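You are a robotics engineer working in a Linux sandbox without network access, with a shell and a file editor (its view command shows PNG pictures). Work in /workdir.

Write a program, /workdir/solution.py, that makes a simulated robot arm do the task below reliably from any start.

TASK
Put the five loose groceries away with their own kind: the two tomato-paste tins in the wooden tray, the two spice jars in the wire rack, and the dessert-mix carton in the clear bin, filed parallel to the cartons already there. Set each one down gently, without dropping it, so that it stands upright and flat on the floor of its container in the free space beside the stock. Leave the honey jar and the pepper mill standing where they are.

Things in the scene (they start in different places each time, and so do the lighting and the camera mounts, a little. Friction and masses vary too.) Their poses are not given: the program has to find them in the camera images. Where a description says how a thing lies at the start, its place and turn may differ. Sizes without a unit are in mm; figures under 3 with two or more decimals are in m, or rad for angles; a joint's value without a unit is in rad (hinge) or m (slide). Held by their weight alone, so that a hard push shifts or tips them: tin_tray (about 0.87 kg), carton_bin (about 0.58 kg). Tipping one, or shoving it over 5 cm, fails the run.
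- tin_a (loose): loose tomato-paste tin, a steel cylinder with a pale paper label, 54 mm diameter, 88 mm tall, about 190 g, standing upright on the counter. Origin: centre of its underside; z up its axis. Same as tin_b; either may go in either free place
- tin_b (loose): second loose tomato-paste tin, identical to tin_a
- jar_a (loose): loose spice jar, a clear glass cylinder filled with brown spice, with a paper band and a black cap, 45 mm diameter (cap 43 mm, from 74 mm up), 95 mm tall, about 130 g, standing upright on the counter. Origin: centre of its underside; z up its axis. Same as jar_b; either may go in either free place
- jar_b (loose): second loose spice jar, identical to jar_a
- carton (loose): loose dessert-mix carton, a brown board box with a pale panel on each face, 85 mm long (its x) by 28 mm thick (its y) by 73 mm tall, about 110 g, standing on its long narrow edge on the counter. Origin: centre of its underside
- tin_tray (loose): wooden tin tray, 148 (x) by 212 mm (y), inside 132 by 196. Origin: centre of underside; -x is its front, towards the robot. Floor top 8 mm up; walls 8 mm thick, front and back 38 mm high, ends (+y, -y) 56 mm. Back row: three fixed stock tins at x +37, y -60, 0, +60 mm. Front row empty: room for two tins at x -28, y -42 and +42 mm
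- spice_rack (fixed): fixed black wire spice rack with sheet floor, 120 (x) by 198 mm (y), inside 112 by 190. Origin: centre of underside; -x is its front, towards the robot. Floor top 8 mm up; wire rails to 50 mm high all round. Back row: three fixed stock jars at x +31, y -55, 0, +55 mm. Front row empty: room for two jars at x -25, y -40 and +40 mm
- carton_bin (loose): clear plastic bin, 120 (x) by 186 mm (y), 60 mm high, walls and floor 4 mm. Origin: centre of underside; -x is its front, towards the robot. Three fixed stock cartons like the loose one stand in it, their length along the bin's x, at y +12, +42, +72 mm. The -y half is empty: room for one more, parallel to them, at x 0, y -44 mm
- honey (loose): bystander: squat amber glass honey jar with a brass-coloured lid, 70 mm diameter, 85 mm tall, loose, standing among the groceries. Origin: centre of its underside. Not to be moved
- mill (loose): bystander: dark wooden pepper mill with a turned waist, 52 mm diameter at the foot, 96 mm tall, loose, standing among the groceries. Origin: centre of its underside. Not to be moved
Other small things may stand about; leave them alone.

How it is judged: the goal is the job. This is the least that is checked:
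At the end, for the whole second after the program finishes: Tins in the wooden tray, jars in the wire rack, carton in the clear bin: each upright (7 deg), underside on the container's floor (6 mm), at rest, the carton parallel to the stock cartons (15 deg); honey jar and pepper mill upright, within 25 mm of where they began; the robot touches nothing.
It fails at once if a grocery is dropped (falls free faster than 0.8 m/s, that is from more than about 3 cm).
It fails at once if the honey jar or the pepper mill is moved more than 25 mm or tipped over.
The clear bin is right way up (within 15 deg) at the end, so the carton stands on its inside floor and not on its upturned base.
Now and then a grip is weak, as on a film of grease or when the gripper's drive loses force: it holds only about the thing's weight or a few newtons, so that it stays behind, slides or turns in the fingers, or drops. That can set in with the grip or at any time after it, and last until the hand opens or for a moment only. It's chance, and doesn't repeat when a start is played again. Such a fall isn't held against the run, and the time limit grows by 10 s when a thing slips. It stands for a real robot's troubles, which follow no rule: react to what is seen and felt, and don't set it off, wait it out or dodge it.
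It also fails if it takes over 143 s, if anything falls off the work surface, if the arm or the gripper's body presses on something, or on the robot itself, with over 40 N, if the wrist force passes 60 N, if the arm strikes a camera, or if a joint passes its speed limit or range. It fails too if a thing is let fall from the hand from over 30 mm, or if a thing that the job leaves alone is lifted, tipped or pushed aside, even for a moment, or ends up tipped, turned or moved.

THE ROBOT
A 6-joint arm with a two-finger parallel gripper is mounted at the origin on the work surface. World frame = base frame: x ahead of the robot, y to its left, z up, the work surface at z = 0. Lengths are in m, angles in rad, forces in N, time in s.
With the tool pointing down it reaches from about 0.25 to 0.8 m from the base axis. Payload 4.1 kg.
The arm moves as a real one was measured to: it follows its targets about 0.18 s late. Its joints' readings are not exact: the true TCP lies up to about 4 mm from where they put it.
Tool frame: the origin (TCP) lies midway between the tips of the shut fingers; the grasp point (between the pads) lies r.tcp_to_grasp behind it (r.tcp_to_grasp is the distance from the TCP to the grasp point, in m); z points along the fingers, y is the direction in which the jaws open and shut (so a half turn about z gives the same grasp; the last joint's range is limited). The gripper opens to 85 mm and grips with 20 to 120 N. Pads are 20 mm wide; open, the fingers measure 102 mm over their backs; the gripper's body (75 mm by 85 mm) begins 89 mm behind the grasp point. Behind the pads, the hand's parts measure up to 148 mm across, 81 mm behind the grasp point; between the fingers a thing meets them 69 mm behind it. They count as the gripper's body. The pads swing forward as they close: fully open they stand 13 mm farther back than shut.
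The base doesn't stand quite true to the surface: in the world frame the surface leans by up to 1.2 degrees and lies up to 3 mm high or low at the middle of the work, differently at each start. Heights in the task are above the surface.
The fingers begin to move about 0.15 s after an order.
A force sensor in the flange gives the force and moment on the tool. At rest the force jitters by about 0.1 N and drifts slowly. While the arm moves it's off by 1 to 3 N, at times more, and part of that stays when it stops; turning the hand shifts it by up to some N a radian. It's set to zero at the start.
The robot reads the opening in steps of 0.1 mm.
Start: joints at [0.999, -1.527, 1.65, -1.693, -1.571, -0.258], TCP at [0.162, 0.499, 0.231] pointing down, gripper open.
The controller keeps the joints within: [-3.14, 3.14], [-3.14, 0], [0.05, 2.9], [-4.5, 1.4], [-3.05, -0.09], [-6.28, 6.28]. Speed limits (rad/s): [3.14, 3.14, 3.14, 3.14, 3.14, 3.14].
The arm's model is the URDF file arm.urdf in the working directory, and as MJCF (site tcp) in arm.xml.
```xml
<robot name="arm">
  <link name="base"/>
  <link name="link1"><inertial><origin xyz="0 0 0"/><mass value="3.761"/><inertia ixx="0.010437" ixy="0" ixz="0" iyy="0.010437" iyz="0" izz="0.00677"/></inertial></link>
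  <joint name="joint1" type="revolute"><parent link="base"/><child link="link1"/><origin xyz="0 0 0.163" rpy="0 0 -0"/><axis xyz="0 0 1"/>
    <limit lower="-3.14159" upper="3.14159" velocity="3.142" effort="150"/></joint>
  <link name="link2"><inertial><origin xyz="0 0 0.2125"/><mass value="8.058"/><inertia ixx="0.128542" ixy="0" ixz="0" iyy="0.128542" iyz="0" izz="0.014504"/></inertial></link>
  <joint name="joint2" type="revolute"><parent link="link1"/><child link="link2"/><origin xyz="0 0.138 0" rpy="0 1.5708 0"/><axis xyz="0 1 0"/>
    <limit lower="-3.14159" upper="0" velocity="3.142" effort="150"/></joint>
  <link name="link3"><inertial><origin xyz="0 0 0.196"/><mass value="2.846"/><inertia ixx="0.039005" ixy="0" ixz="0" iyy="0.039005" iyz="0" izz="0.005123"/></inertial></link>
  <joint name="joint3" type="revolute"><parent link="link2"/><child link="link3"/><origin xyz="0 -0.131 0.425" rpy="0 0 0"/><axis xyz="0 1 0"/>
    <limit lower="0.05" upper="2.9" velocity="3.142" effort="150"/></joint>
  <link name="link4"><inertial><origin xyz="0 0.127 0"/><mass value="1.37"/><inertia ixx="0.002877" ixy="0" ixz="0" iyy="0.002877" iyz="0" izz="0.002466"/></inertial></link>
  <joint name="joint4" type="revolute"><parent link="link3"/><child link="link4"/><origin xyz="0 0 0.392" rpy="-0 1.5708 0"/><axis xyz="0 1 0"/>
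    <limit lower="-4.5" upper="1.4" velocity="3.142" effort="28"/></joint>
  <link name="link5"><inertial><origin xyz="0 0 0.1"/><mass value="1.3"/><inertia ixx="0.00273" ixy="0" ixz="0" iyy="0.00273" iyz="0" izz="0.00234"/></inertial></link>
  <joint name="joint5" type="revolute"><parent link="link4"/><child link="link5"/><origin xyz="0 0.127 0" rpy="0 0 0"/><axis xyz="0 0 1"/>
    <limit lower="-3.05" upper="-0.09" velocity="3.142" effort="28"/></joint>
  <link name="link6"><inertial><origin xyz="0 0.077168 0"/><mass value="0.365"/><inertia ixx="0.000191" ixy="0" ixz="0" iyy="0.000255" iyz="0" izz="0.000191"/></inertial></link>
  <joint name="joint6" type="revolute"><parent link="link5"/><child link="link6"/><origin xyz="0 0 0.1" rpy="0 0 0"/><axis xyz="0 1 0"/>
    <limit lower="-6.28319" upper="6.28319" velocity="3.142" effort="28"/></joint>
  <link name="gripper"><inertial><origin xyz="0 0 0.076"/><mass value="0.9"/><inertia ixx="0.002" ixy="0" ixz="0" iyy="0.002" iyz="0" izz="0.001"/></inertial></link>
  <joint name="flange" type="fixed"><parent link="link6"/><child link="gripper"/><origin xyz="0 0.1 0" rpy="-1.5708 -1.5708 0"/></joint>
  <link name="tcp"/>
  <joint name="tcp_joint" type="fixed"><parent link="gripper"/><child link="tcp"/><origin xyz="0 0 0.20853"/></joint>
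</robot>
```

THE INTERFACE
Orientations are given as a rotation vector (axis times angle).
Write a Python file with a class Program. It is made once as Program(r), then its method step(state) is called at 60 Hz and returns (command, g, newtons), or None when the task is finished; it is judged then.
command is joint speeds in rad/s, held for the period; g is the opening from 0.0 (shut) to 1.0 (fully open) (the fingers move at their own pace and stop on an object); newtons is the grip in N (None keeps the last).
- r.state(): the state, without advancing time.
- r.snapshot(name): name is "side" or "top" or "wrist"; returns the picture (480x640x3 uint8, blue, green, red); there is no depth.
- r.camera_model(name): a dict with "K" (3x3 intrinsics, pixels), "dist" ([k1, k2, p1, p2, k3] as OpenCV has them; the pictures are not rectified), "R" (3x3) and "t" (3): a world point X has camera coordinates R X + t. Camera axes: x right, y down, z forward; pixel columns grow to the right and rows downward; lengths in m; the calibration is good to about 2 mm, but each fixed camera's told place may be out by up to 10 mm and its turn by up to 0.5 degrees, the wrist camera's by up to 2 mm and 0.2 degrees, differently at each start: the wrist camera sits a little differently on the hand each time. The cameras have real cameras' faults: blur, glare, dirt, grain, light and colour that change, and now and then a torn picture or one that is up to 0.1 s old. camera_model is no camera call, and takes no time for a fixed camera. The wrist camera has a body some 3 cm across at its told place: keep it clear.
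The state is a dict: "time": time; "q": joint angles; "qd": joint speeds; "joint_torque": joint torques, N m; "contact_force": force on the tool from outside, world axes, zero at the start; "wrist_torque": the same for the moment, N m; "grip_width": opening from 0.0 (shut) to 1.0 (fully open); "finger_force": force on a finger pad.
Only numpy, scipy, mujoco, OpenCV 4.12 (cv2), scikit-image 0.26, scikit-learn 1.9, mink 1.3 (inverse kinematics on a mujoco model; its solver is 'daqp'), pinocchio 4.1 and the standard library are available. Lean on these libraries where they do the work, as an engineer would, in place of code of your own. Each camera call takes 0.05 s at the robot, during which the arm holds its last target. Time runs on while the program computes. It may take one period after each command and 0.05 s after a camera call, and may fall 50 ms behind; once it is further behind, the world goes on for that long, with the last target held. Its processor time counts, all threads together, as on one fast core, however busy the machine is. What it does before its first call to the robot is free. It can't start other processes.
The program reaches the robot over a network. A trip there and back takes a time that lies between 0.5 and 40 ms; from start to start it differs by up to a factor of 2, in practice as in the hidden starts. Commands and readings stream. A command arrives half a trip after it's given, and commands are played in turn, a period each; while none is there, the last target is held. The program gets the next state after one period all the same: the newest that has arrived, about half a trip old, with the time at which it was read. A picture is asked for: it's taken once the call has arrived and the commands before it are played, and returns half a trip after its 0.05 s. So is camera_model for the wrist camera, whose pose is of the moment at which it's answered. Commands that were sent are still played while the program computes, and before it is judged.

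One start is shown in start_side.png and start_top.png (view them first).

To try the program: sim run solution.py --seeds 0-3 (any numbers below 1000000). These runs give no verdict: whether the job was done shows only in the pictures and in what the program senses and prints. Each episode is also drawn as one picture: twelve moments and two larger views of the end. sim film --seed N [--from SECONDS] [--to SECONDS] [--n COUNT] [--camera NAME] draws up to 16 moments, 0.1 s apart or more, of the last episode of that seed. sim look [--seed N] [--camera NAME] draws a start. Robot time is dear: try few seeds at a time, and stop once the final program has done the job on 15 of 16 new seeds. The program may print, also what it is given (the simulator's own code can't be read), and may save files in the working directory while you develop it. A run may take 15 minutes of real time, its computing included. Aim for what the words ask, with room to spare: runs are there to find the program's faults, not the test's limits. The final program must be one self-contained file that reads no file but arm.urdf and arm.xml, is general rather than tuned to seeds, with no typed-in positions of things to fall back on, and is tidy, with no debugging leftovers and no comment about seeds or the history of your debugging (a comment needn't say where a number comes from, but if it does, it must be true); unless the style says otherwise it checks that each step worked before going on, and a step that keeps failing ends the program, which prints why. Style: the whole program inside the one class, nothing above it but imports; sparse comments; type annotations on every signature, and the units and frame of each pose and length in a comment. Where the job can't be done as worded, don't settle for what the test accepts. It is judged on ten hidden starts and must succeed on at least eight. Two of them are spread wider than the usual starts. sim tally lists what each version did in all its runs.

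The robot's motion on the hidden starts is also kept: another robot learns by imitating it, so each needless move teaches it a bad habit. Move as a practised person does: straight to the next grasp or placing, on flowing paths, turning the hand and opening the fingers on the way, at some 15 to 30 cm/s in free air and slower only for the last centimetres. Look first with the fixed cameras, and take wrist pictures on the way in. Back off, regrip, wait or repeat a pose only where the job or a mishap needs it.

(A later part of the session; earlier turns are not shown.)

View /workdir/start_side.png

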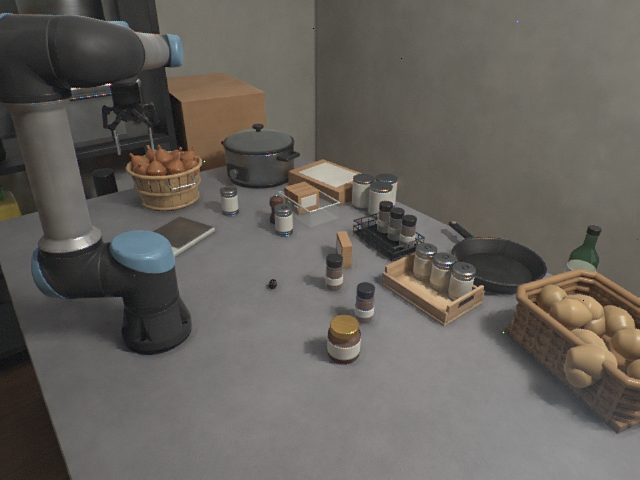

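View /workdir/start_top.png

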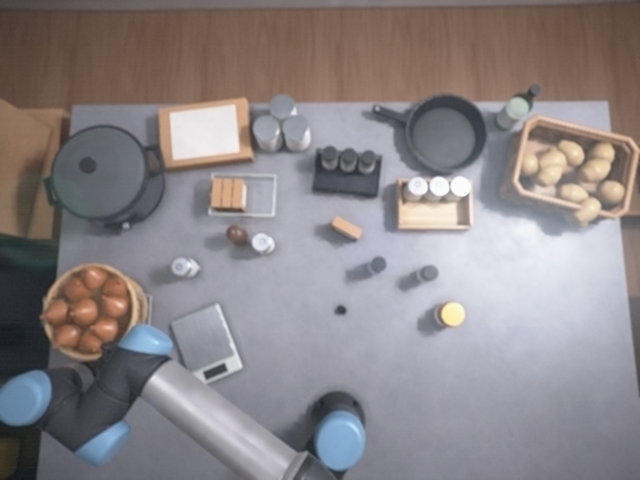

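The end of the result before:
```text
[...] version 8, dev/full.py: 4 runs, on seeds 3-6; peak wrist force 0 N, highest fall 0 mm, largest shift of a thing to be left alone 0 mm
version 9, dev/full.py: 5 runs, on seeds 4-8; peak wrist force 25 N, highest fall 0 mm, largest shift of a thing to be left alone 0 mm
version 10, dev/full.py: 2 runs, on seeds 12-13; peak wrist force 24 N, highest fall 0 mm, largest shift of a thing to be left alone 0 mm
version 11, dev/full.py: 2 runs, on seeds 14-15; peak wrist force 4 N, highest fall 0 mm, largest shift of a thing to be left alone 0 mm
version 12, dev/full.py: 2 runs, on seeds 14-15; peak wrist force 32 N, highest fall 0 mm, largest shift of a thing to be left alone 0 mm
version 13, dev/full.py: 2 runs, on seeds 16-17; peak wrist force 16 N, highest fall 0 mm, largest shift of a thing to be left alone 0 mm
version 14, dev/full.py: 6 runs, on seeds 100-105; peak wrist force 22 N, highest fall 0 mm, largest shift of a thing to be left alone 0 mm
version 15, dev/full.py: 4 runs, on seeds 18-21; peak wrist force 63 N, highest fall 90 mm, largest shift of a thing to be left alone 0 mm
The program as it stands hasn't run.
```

```bash
cd /workdir; sed -n 420,530p solution.py; cat dev/off.py dev/ev.py dev/lg.py; ls data pics | head -120
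```

```bash
cd /workdir; grep -v data/run_ run.log | cut -c1-170 | awk '/^seed 19/{p=0} /^seed (18|20|21)/{p=1} p' | head -230
```

```text
            profile = sum(cv2.remap(view.image, lines + k * aside, None, cv2.INTER_CUBIC, borderMode=cv2.BORDER_REPLICATE)
                          for k in (-1.5, 0, 1.5)) / 3
            slope, steps = np.linalg.norm(profile[:, 6:] - profile[:, :-6], axis=2), steps[4:-4]
            peaks = slope[:, 1:-1] * ((slope[:, 1:-1] >= slope[:, 2:]) & (slope[:, 1:-1] >= slope[:, :-2]))
            choice = (peaks / (peaks + 0.25) * np.exp(-0.5 * (steps / reach) ** 2)).argmax(1)
            offset, contrast = steps[choice], peaks[np.arange(len(peaks)), choice]
            world = self.apply(pose, points)
            pivot = world.mean(0)
            shift = np.stack([((self.project(view, world + 1e-5 * e) - pixels) * normals).sum(1) / 1e-5 for e in np.eye(3)], 1)
            jacobian, step = np.c_[shift, np.cross(world - pivot, shift)] * spread, np.zeros(6)
            for width in (reach, reach / 2, 1.0, 0.7):
                weight = np.minimum(contrast / 0.15, 1) / (1 + ((offset - jacobian @ step) / width) ** 2)
                step = np.linalg.solve((jacobian.T * weight) @ jacobian + np.eye(6), (jacobian.T * weight) @ offset - moved)
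            support = float(np.mean((abs(offset - jacobian @ step) < 1.2) & (contrast > 0.06)))
            moved += step
            change = np.eye(4)
            change[:3, :3] = Rotation.from_rotvec((step * spread)[3:]).as_matrix()
            change[:3, 3] = pivot + (step * spread)[:3] - change[:3, :3] @ pivot
            pose = change @ pose
        return pose, support

    def turns(self, kind: str, lying: bool) -> list[np.ndarray]:
        """The ways in which a thing may stand, or else lie, at the origin."""
        if lying:
            _, width, height = self.SIZE[kind]
            on_side = self.pose((0, height / 2, width / 2), roll=np.pi / 2)
            return [self.pose((0, 0, 0), yaw) @ on_side for yaw in np.radians(range(0, 360 if kind == "jar" else 180, 9))]
        yaws = range(-30, 31, 5) if kind in self.SLOTS else range(-90, 90, 10) if kind == "carton" else [0]
        return [self.pose((0, 0, 0), yaw) for yaw in np.radians(yaws)]

    def find(self, top: View, side: View, kind: str, count: int, known: list[Thing], fallen: bool = False) -> list[Thing]:
        """Proposes places from the top view and keeps those that both fixed views bear out best."""
        is_container, turns, found = kind in self.SLOTS, self.turns(kind, False), []
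        shifts = self.around(0.051 if is_container else 0.021, 0.003)

        def weigh(pose: np.ndarray) -> Program.Thing:
            above, beside = self.match(top, kind, pose, shifts), self.match(side, kind, pose, shifts)
            score = np.sqrt(above * np.maximum(maximum_filter(beside, len(shifts) if is_container else 9), 0.1))
            shift, side_shift = shifts.reshape(-1, 3)[[score.argmax(), beside.argmax()]]
            # What stands far to one side, or behind all the containers, is likely to be kitchenware.
            remote = max(0, abs(pose[1, 3]) - 0.48)
            if not is_container:
                remote += max(0, pose[0, 3] - max(t.pose[0, 3] for t in known))
            return self.Thing(kind=kind, pose=self.pose(shift) @ pose, score=score.max() - 1.5 * remote,
                              mismatch=side_shift - shift, exact=False, lost=False, toppled=False)

        poses = self.search(top, kind, turns, 3 if is_container else 6 * self.COUNT[kind] ** 2, known)
        if fallen:
            poses += self.search(top, kind, self.turns(kind, True), 8, known)
        for _ in range(count):
            options = sorted(map(weigh, poses), key=lambda t: -t.score)
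            if not options or options[0].score < 0.18:
                raise self.Failure(f"the fixed cameras do not show a {kind}")
            best = options[0]
            best.pose = self.fit(top, kind, best.pose, (0.002, 0.002, 0, 0, 0, 0.05 * (len(turns) > 1)), (2, 2))[0]
            best.surveyed = best.pose[:2, 3].copy()
            found.append(best)
            poses = [t.pose for t in options[:8] if self.gap(t.pose[:3, 3], best) > 0.03]
            if not is_container:
                self.explain(top, best)
                self.explain(side, best)
        return found

    def survey(self, top: View, side: View) -> list[Thing]:
        things = []
        for kind in self.SLOTS:
            things += self.find(top, side, kind, 1, things)
        side.pose[:3, 3] -= np.median([t.mismatch for t in things], axis=0)  # reconciles the calibrations
        for view, container in product((top, side), things):
            self.explain(view, container)
        for kind in list(self.COUNT)[len(things):]:
            things += self.find(top, side, kind, self.COUNT[kind], things)
        return things

    def fixed_views(self) -> tuple[View, View]:
        """The median of three pictures is rid of tears and of much of the grain."""
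        views = []
        for name in ("top", "side"):
            a, b, c = (self.r.snapshot(name) for _ in range(3))
            median = np.maximum(np.minimum(a, b), np.minimum(np.maximum(a, b), c))
            views.append(self.add_cues(self.make_view(median, self.cameras[name])))
        return views[0], views[1]

    def wrist_view(self) -> Generator[None, None, View]:
        """Takes a picture in passing; the work is spread over periods so that the arm keeps moving."""
        image = self.r.snapshot("wrist")
        states = [*self.history, self.r.state()]
        times, joints = [s["time"] for s in states], np.array([s["q"] for s in states])
        tool = self.forward([np.interp(times[-1] - self.PICTURE_AGE, times, joint) for joint in joints.T])
        half, hand = self.width() / 2, [(0, 0, 0, 0.030, 0.075, -0.200, -0.135)]  # solids, tool frame, m
        for side in (-1, 1):
            hand += [(0, 0, side * (half + 0.005), 0.011, 0.005, -0.100, 0.0),
                     (0, 0, side * (half + 0.014), 0.018, 0.020, -0.135, -0.098)]
        view = self.add_cues(self.make_view(image, self.cameras["wrist"], tool @ self.mount), 2)
        view.blockers, view.tool = [(tool, np.array(hand))], tool
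        yield
        return view

    def counter(self, point: np.ndarray) -> float:
        """Height of the counter under a point (world frame, m)."""
        return float(self.plane @ (point[0] - 0.5, point[1], 1))

    def support(self, point: np.ndarray) -> float:
        """Height of the counter, or of a container's floor, under a point (world frame, m)."""
        return self.counter(point) + sum(self.SLOTS[t.kind][0][2] for t in self.things
                                         if t.kind in self.SLOTS and self.covers(t, point))

    def refit_counter(self, key: tuple, terms: Sequence[float], value: float, doubt: float) -> None:
        """Adds the evidence terms @ plane = value (m) and keeps all things on the refitted counter."""
        self.heights[key] = np.r_[terms, value] / doubt
        rows = np.r_[list(self.heights.values()), np.diag([1 / 0.01, 1 / 0.01, 1 / 0.003, 0])]
import os; os.environ['OPENBLAS_NUM_THREADS']='1'
import pickle,time,sys
exec(open('dev/a_head.py').read()+open('dev/c_vision.py').read())
cv2.setNumThreads(1); np.set_printoptions(precision=4,suppress=True,linewidth=200)
P=Program(); P.models=P.build_models()
x0,x1,y0,y1=P.SEARCH;P.grid=np.stack(np.meshgrid(np.arange(x0,x1,P.CELL),np.arange(y0,y1,P.CELL),0.,indexing='ij'),-1)[:,:,0]
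def draw(im,v,kind,pose,k=1,col=(0,0,255)):
    p,t=P.outline(kind,P.apply(np.linalg.inv(pose),v.pose[:3,3]));p=P.apply(pose,p);p=p[P.unblocked(v,p)]
    for u in P.project(v,p): cv2.circle(im,tuple(np.rint((u+.5)*k-.5).astype(int).tolist()),1,col,-1)
exec(open('/workdir/dev/off.py').read())
L=[]
for a in sys.argv[1:]:
    s,t0,t1=a.split(':');d=pickle.load(open(f'data/r{s}.pkl','rb'));last=None
    for t,what,k,im,vp,bl,pose,ref in d['ev']:
        if float(t0)<=t<=float(t1):
            v=P.make_view(im,d['cams']['wrist'],vp);v.blockers=bl
            if im is not last: L.append(im.copy());cv2.putText(L[-1],'%s %.1f'%(s,t),(5,470),0,.8,(0,255,255),2)
            last=im;draw(L[-1],v,k,pose,1.0,(0,255,0) if what=='load' else (0,0,255))
while len(L)%3:L.append(L[0]*0)
cv2.imwrite('pics/x.png',np.vstack([np.hstack(L[i:i+3]) for i in range(0,len(L),3)]))
import pickle,sys,numpy as np
np.set_printoptions(precision=1,suppress=True,linewidth=200)
d=pickle.load(open(f'data/r{sys.argv[1]}.pkl','rb'))
for st,aim,p,j,h in [l for l in d['log'] if float(sys.argv[2])<=l[0]['time']<=float(sys.argv[3])][::int(sys.argv[4])]:
    print('%.2f'%st['time'],aim[:3]*1e3,p*1e3,'j %.0f w %.1f ff %.1f'%(j*1e3,st['grip_width']*85,st['finger_force']),st['contact_force'],st['wrist_torque']*10,int(h))
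data:
gt.pkl
r0.pkl
r1.pkl
r100.pkl
r101.pkl
r102.pkl
r103.pkl
r104.pkl
r105.pkl
r12.pkl
r13.pkl
r14.pkl
r15.pkl
r16.pkl
r17.pkl
r19.pkl
r2.pkl
r20.pkl
r3.pkl
r4.pkl
r5.pkl
r6.pkl
r7.pkl
r8.pkl
s0.pkl
s1.pkl
s10.pkl
s11.pkl
s12.pkl
s13.pkl
s14.pkl
s15.pkl
s16.pkl
s17.pkl
s18.pkl
s19.pkl
s2.pkl
s20.pkl
s21.pkl
s22.pkl
s23.pkl
s24.pkl
s25.pkl
s26.pkl
s27.pkl
s28.pkl
s29.pkl
s3.pkl
s30.pkl
s31.pkl
s4.pkl
s5.pkl
s6.pkl
s7.pkl
s8.pkl
s9.pkl
scan10.pkl
scan11.pkl
truth.pkl

pics:
film_34_10.png
film_34_11.png
film_38_0.png
film_38_1.png
film_42_0.png
film_42_1.png
film_42_2.png
film_42_3.png
film_46_1.png
film_46_2.png
film_46_3.png
film_46_4.png
film_51_4.png
film_55_5.png
film_55_6.png
film_55_7.png
film_55_8.png
film_57_12.png
film_57_13.png
film_59_14.png
film_59_15.png
film_61_14.png
film_61_15.png
film_63_16.png
film_63_17.png
film_69_100.png
film_69_101.png
film_69_102.png
film_69_103.png
film_69_104.png
film_69_105.png
film_73_18.png
film_73_19.png
film_73_20.png
film_73_21.png
look_1.png
ms0.png
ms1.png
ms2.png
ms3.png
mt0.png
mt1.png
mt2.png
mt3.png
part_0_1.png
part_1_18.png
part_2_21.png
w.png
x.png
```

```text
seed 18: stopped at 8.82 s: the force at the wrist passed 60 N (8.82 s, 1.28 s of it while the program computed)
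  peaks (forces smoothed over 0.04 s; joint_speed as a share of its limit): {'wrist_N': 63.11, 'joint_speed': 0.2}
  printed:
    2.89 measure jar [-4.6  0.6 -1.1] [0. 0. 0.] z -1.1 sc 0.76 sup 0.77
    3.11 measure jar [0.3 1.5 2.9] [0. 0. 0.] z 2.4 sc 0.78 sup 0.72
    4.54 grip jar w 43.2 ff 25.4  [-0.   0.   3.7] [ 0.1 -0.7 -0.2]
    DROP 5.825 [514.3 327.3 178.5]
    jar: the grip is weak
       at 6.0583
    jar: it slipped out of the fingers
    7.42 measure jar [  3.5 -10.2   0.1] [0. 0. 0.] z 3.7 sc 0.11 sup 0.29
    7.46 measure jar [28.9 30.7 -2.6] [ 0.   0.  -4.6] z 1.1 sc 0.32 sup 0.92
    7.49 measure jar [ 74.4 -94.3  -4. ] [ 0.   0.  -4.6] z -0.4 sc 0.33 sup 0.38
    7.53 measure jar [139.2 -79.7  -3.9] [ 0.   0.  -4.6] z -0.2 sc 0.23 sup 0.43
    7.56 measure jar [131.7 190.9  20. ] [89.9 -5.4 -5.4] z 23.6 sc 0.26 sup 0.51
    7.59 measure jar [122.5  33.3  17.8] [ 66.7 -73.1 -73.1] z 21.4 sc 0.28 sup 0.63
    7.62 measure jar [125.9  20.9  16.4] [89.9 -4.5 -4.5] z 20.0 sc 0.24 sup 0.60
    look [np.float64(0.29317896585075226)] True [0. 0. 1.] [575.  301.   51.1]
    8.22 measure jar [-1.9 -1.9  0.2] [0. 0. 0.] z 3.9 sc 0.27 sup 0.82
    jar: the hand met something
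       at 8.7833
seed 20: ran (25.39 s, 1.99 s of it while the program computed)
  peaks (forces smoothed over 0.04 s; joint_speed as a share of its limit): {'wrist_N': 5.81, 'joint_speed': 0.41}
  printed:
    2.67 measure tin [-0.8 12.   0.5] [0. 0. 0.] z 0.5 sc 0.71 sup 0.75
    2.91 measure tin [ 1.  -0.9 -0.3] [0. 0. 0.] z -0.2 sc 0.82 sup 0.90
    4.36 grip tin w 52.6 ff 25.8  [ 0.1 -0.2  4.1] [-0.1  0.3  0.1]
    DROP 7.2417 [ 527.  -139.   172.1]
    tin: the grip is weak
       at 7.475
    tin: it slipped out of the fingers
    8.82 measure tin [-8.4 12.4  0.6] [ 0.  0. -0.] z 0.6 sc 0.29 sup 0.62
    8.85 measure tin [-77.6 214.8   0.1] [ 0.   0.  -2.2] z 0.1 sc 0.41 sup 0.47
    8.88 measure tin [-25.7  71.4   0.2] [ 0.   0.  -2.2] z 0.3 sc 0.40 sup 0.40
    8.92 measure tin [-111.3  -42.2   -0.7] [ 0.   0.  -2.2] z -0.7 sc 0.21 sup 0.39
    8.95 measure tin [-172.8  -54.5   26.9] [65.8 74.5 74.5] z 26.9 sc 0.20 sup 0.33
    8.98 measure tin [ 58.6 145.8  28. ] [68.2 70.9 70.9] z 28.0 sc 0.30 sup 0.32
    9.02 measure tin [-34.8 133.8  29.4] [89.8 -6.2 -6.2] z 29.4 sc 0.35 sup 0.69
    look [np.float64(0.21722848740491)] False [0. 0. 1.] [ 536.3 -188.8   44. ]
    10.07 measure tin [ -4.1 -11.5   1.3] [ 0.  0. -0.] z 1.3 sc 0.31 sup 0.48
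    10.43 measure tin [ 0.6 -2.   1.4] [ 0.  0. -0.] z 1.4 sc 0.28 sup 0.45
    11.96 grip tin w 0.6 ff 0.0  [-0.1 -0.  -0. ] [-0.1  0.3  0.1]
    tin: the fingers did not close on it
       at 11.9583
    13.74 measure tin [-1.6 11.4  0.6] [ 0.  0. -0.] z 0.6 sc 0.29 sup 0.46
    13.78 measure tin [-46.6  77.1  -1. ] [ 0.   0.  -2.2] z -1.0 sc 0.33 sup 0.47
    13.81 measure tin [-192.   -66.5   -0.6] [ 0.   0.  -2.2] z -0.6 sc 0.17 sup 0.20
    13.84 measure tin [181.3  15.2   0.8] [ 0.   0.  -2.2] z 0.8 sc 0.23 sup 0.50
    13.88 measure tin [59.8 74.8 28.3] [68.3 70.8 70.8] z 28.3 sc 0.30 sup 0.53
    13.91 measure tin [ 69.9 124.3  24.5] [66.8 73.  73. ] z 24.5 sc 0.36 sup 0.40
    13.94 measure tin [-46.3  62.3  26.7] [  9.7 122.6 122.6] z 26.7 sc 0.23 sup 0.42
    19.19 measure tin [-6.3 11.9 -0.7] [0. 0. 0.] z -0.7 sc 0.19 sup 0.53
    19.23 measure tin [  46.  -136.4   -0.3] [0. 0. 0.] z -0.3 sc 0.14 sup 0.34
    19.26 measure tin [63.6 51.5 -1.4] [0. 0. 0.] z -1.4 sc 0.30 sup 0.58
    19.29 measure tin [ 156.3 -112.6    0.2] [0. 0. 0.] z 0.2 sc 0.16 sup 0.32
    19.32 measure tin [111.6 -49.   27.1] [87.1 26.8 26.8] z 27.1 sc 0.14 sup 0.30
    19.36 measure tin [ 138.7 -106.7   27. ] [84.5 36.6 36.6] z 27.0 sc 0.18 sup 0.35
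    19.39 measure tin [  14.7 -167.3   27.1] [73.8 61.7 61.7] z 27.1 sc 0.20 sup 0.13
    22.31 measure tin [-7.3  3.5  0.2] [0. 0. 0.] z 0.2 sc 0.20 sup 0.54
    22.34 measure tin [  39.3 -116.9   -0.3] [0. 0. 0.] z -0.3 sc 0.15 sup 0.29
    22.38 measure tin [65.1 51.4  0.1] [0. 0. 0.] z 0.1 sc 0.27 sup 0.52
    22.41 measure tin [ 157.4 -116.    -0.2] [0. 0. 0.] z -0.2 sc 0.15 sup 0.29
    22.44 measure tin [  14.1 -166.7   26.8] [72.8 63.4 63.4] z 26.8 sc 0.20 sup 0.20
    22.48 measure tin [ 151.9 -116.6   27.7] [85.1 34.6 34.6] z 27.7 sc 0.19 sup 0.29
    22.51 measure tin [113.2 -49.6  26.3] [86.7 28.4 28.4] z 26.3 sc 0.15 sup 0.27
    Stopped: a tin is not to be found.
seed 21: stopped at 8.10 s: the force at the wrist passed 60 N (8.1 s, 0.97 s of it while the program computed)
  peaks (forces smoothed over 0.04 s; joint_speed as a share of its limit): {'wrist_N': 60.91, 'joint_speed': 0.2}
  printed:
    2.95 measure tin [-11.9  -5.6  -0.8] [0. 0. 0.] z -0.8 sc 0.59 sup 0.80
    3.23 measure tin [-0.4  0.4  1. ] [0. 0. 0.] z 0.8 sc 0.54 sup 0.76
    4.63 grip tin w 52.7 ff 25.5  [-0.4  0.4  5.1] [ 0.2 -0.3 -0.1]
    7.32 load tin [-0.2 -0.1  5.7] [-0.   1.6  0. ] z 135.8 sc 0.62 sup 0.00
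    7.35 measure tray [ 5.7  0.6 -0.4] [ 0.   0.  -0.5] z -0.5 sc 0.51 sup 0.61
    7.58 load tin [-0.3 -0.1  5.6] [-0.   1.6 -0. ] z 130.3 sc 0.72 sup 0.00
    7.61 measure tray [ 0.6  2.7 -1.9] [ 0.  0. -0.] z -2.3 sc 0.62 sup 0.73
    DROP 7.6583 [ 493.7 -300.1  153.3]
    8.06 touch tin w 56.5 ff 24.0 51.93371708584079 [ 1.7  2.1 20.7] [-0.1  2.9 -0.9]
    tin: it came down on something
       at 8.0583
    tin: the hand met something
seed 18 drawn, picture: /workdir/pics/film_73_18.png
seed 20 drawn, picture: /workdir/pics/film_73_20.png
seed 21 drawn, picture: /workdir/pics/film_73_21.png
4 run
```

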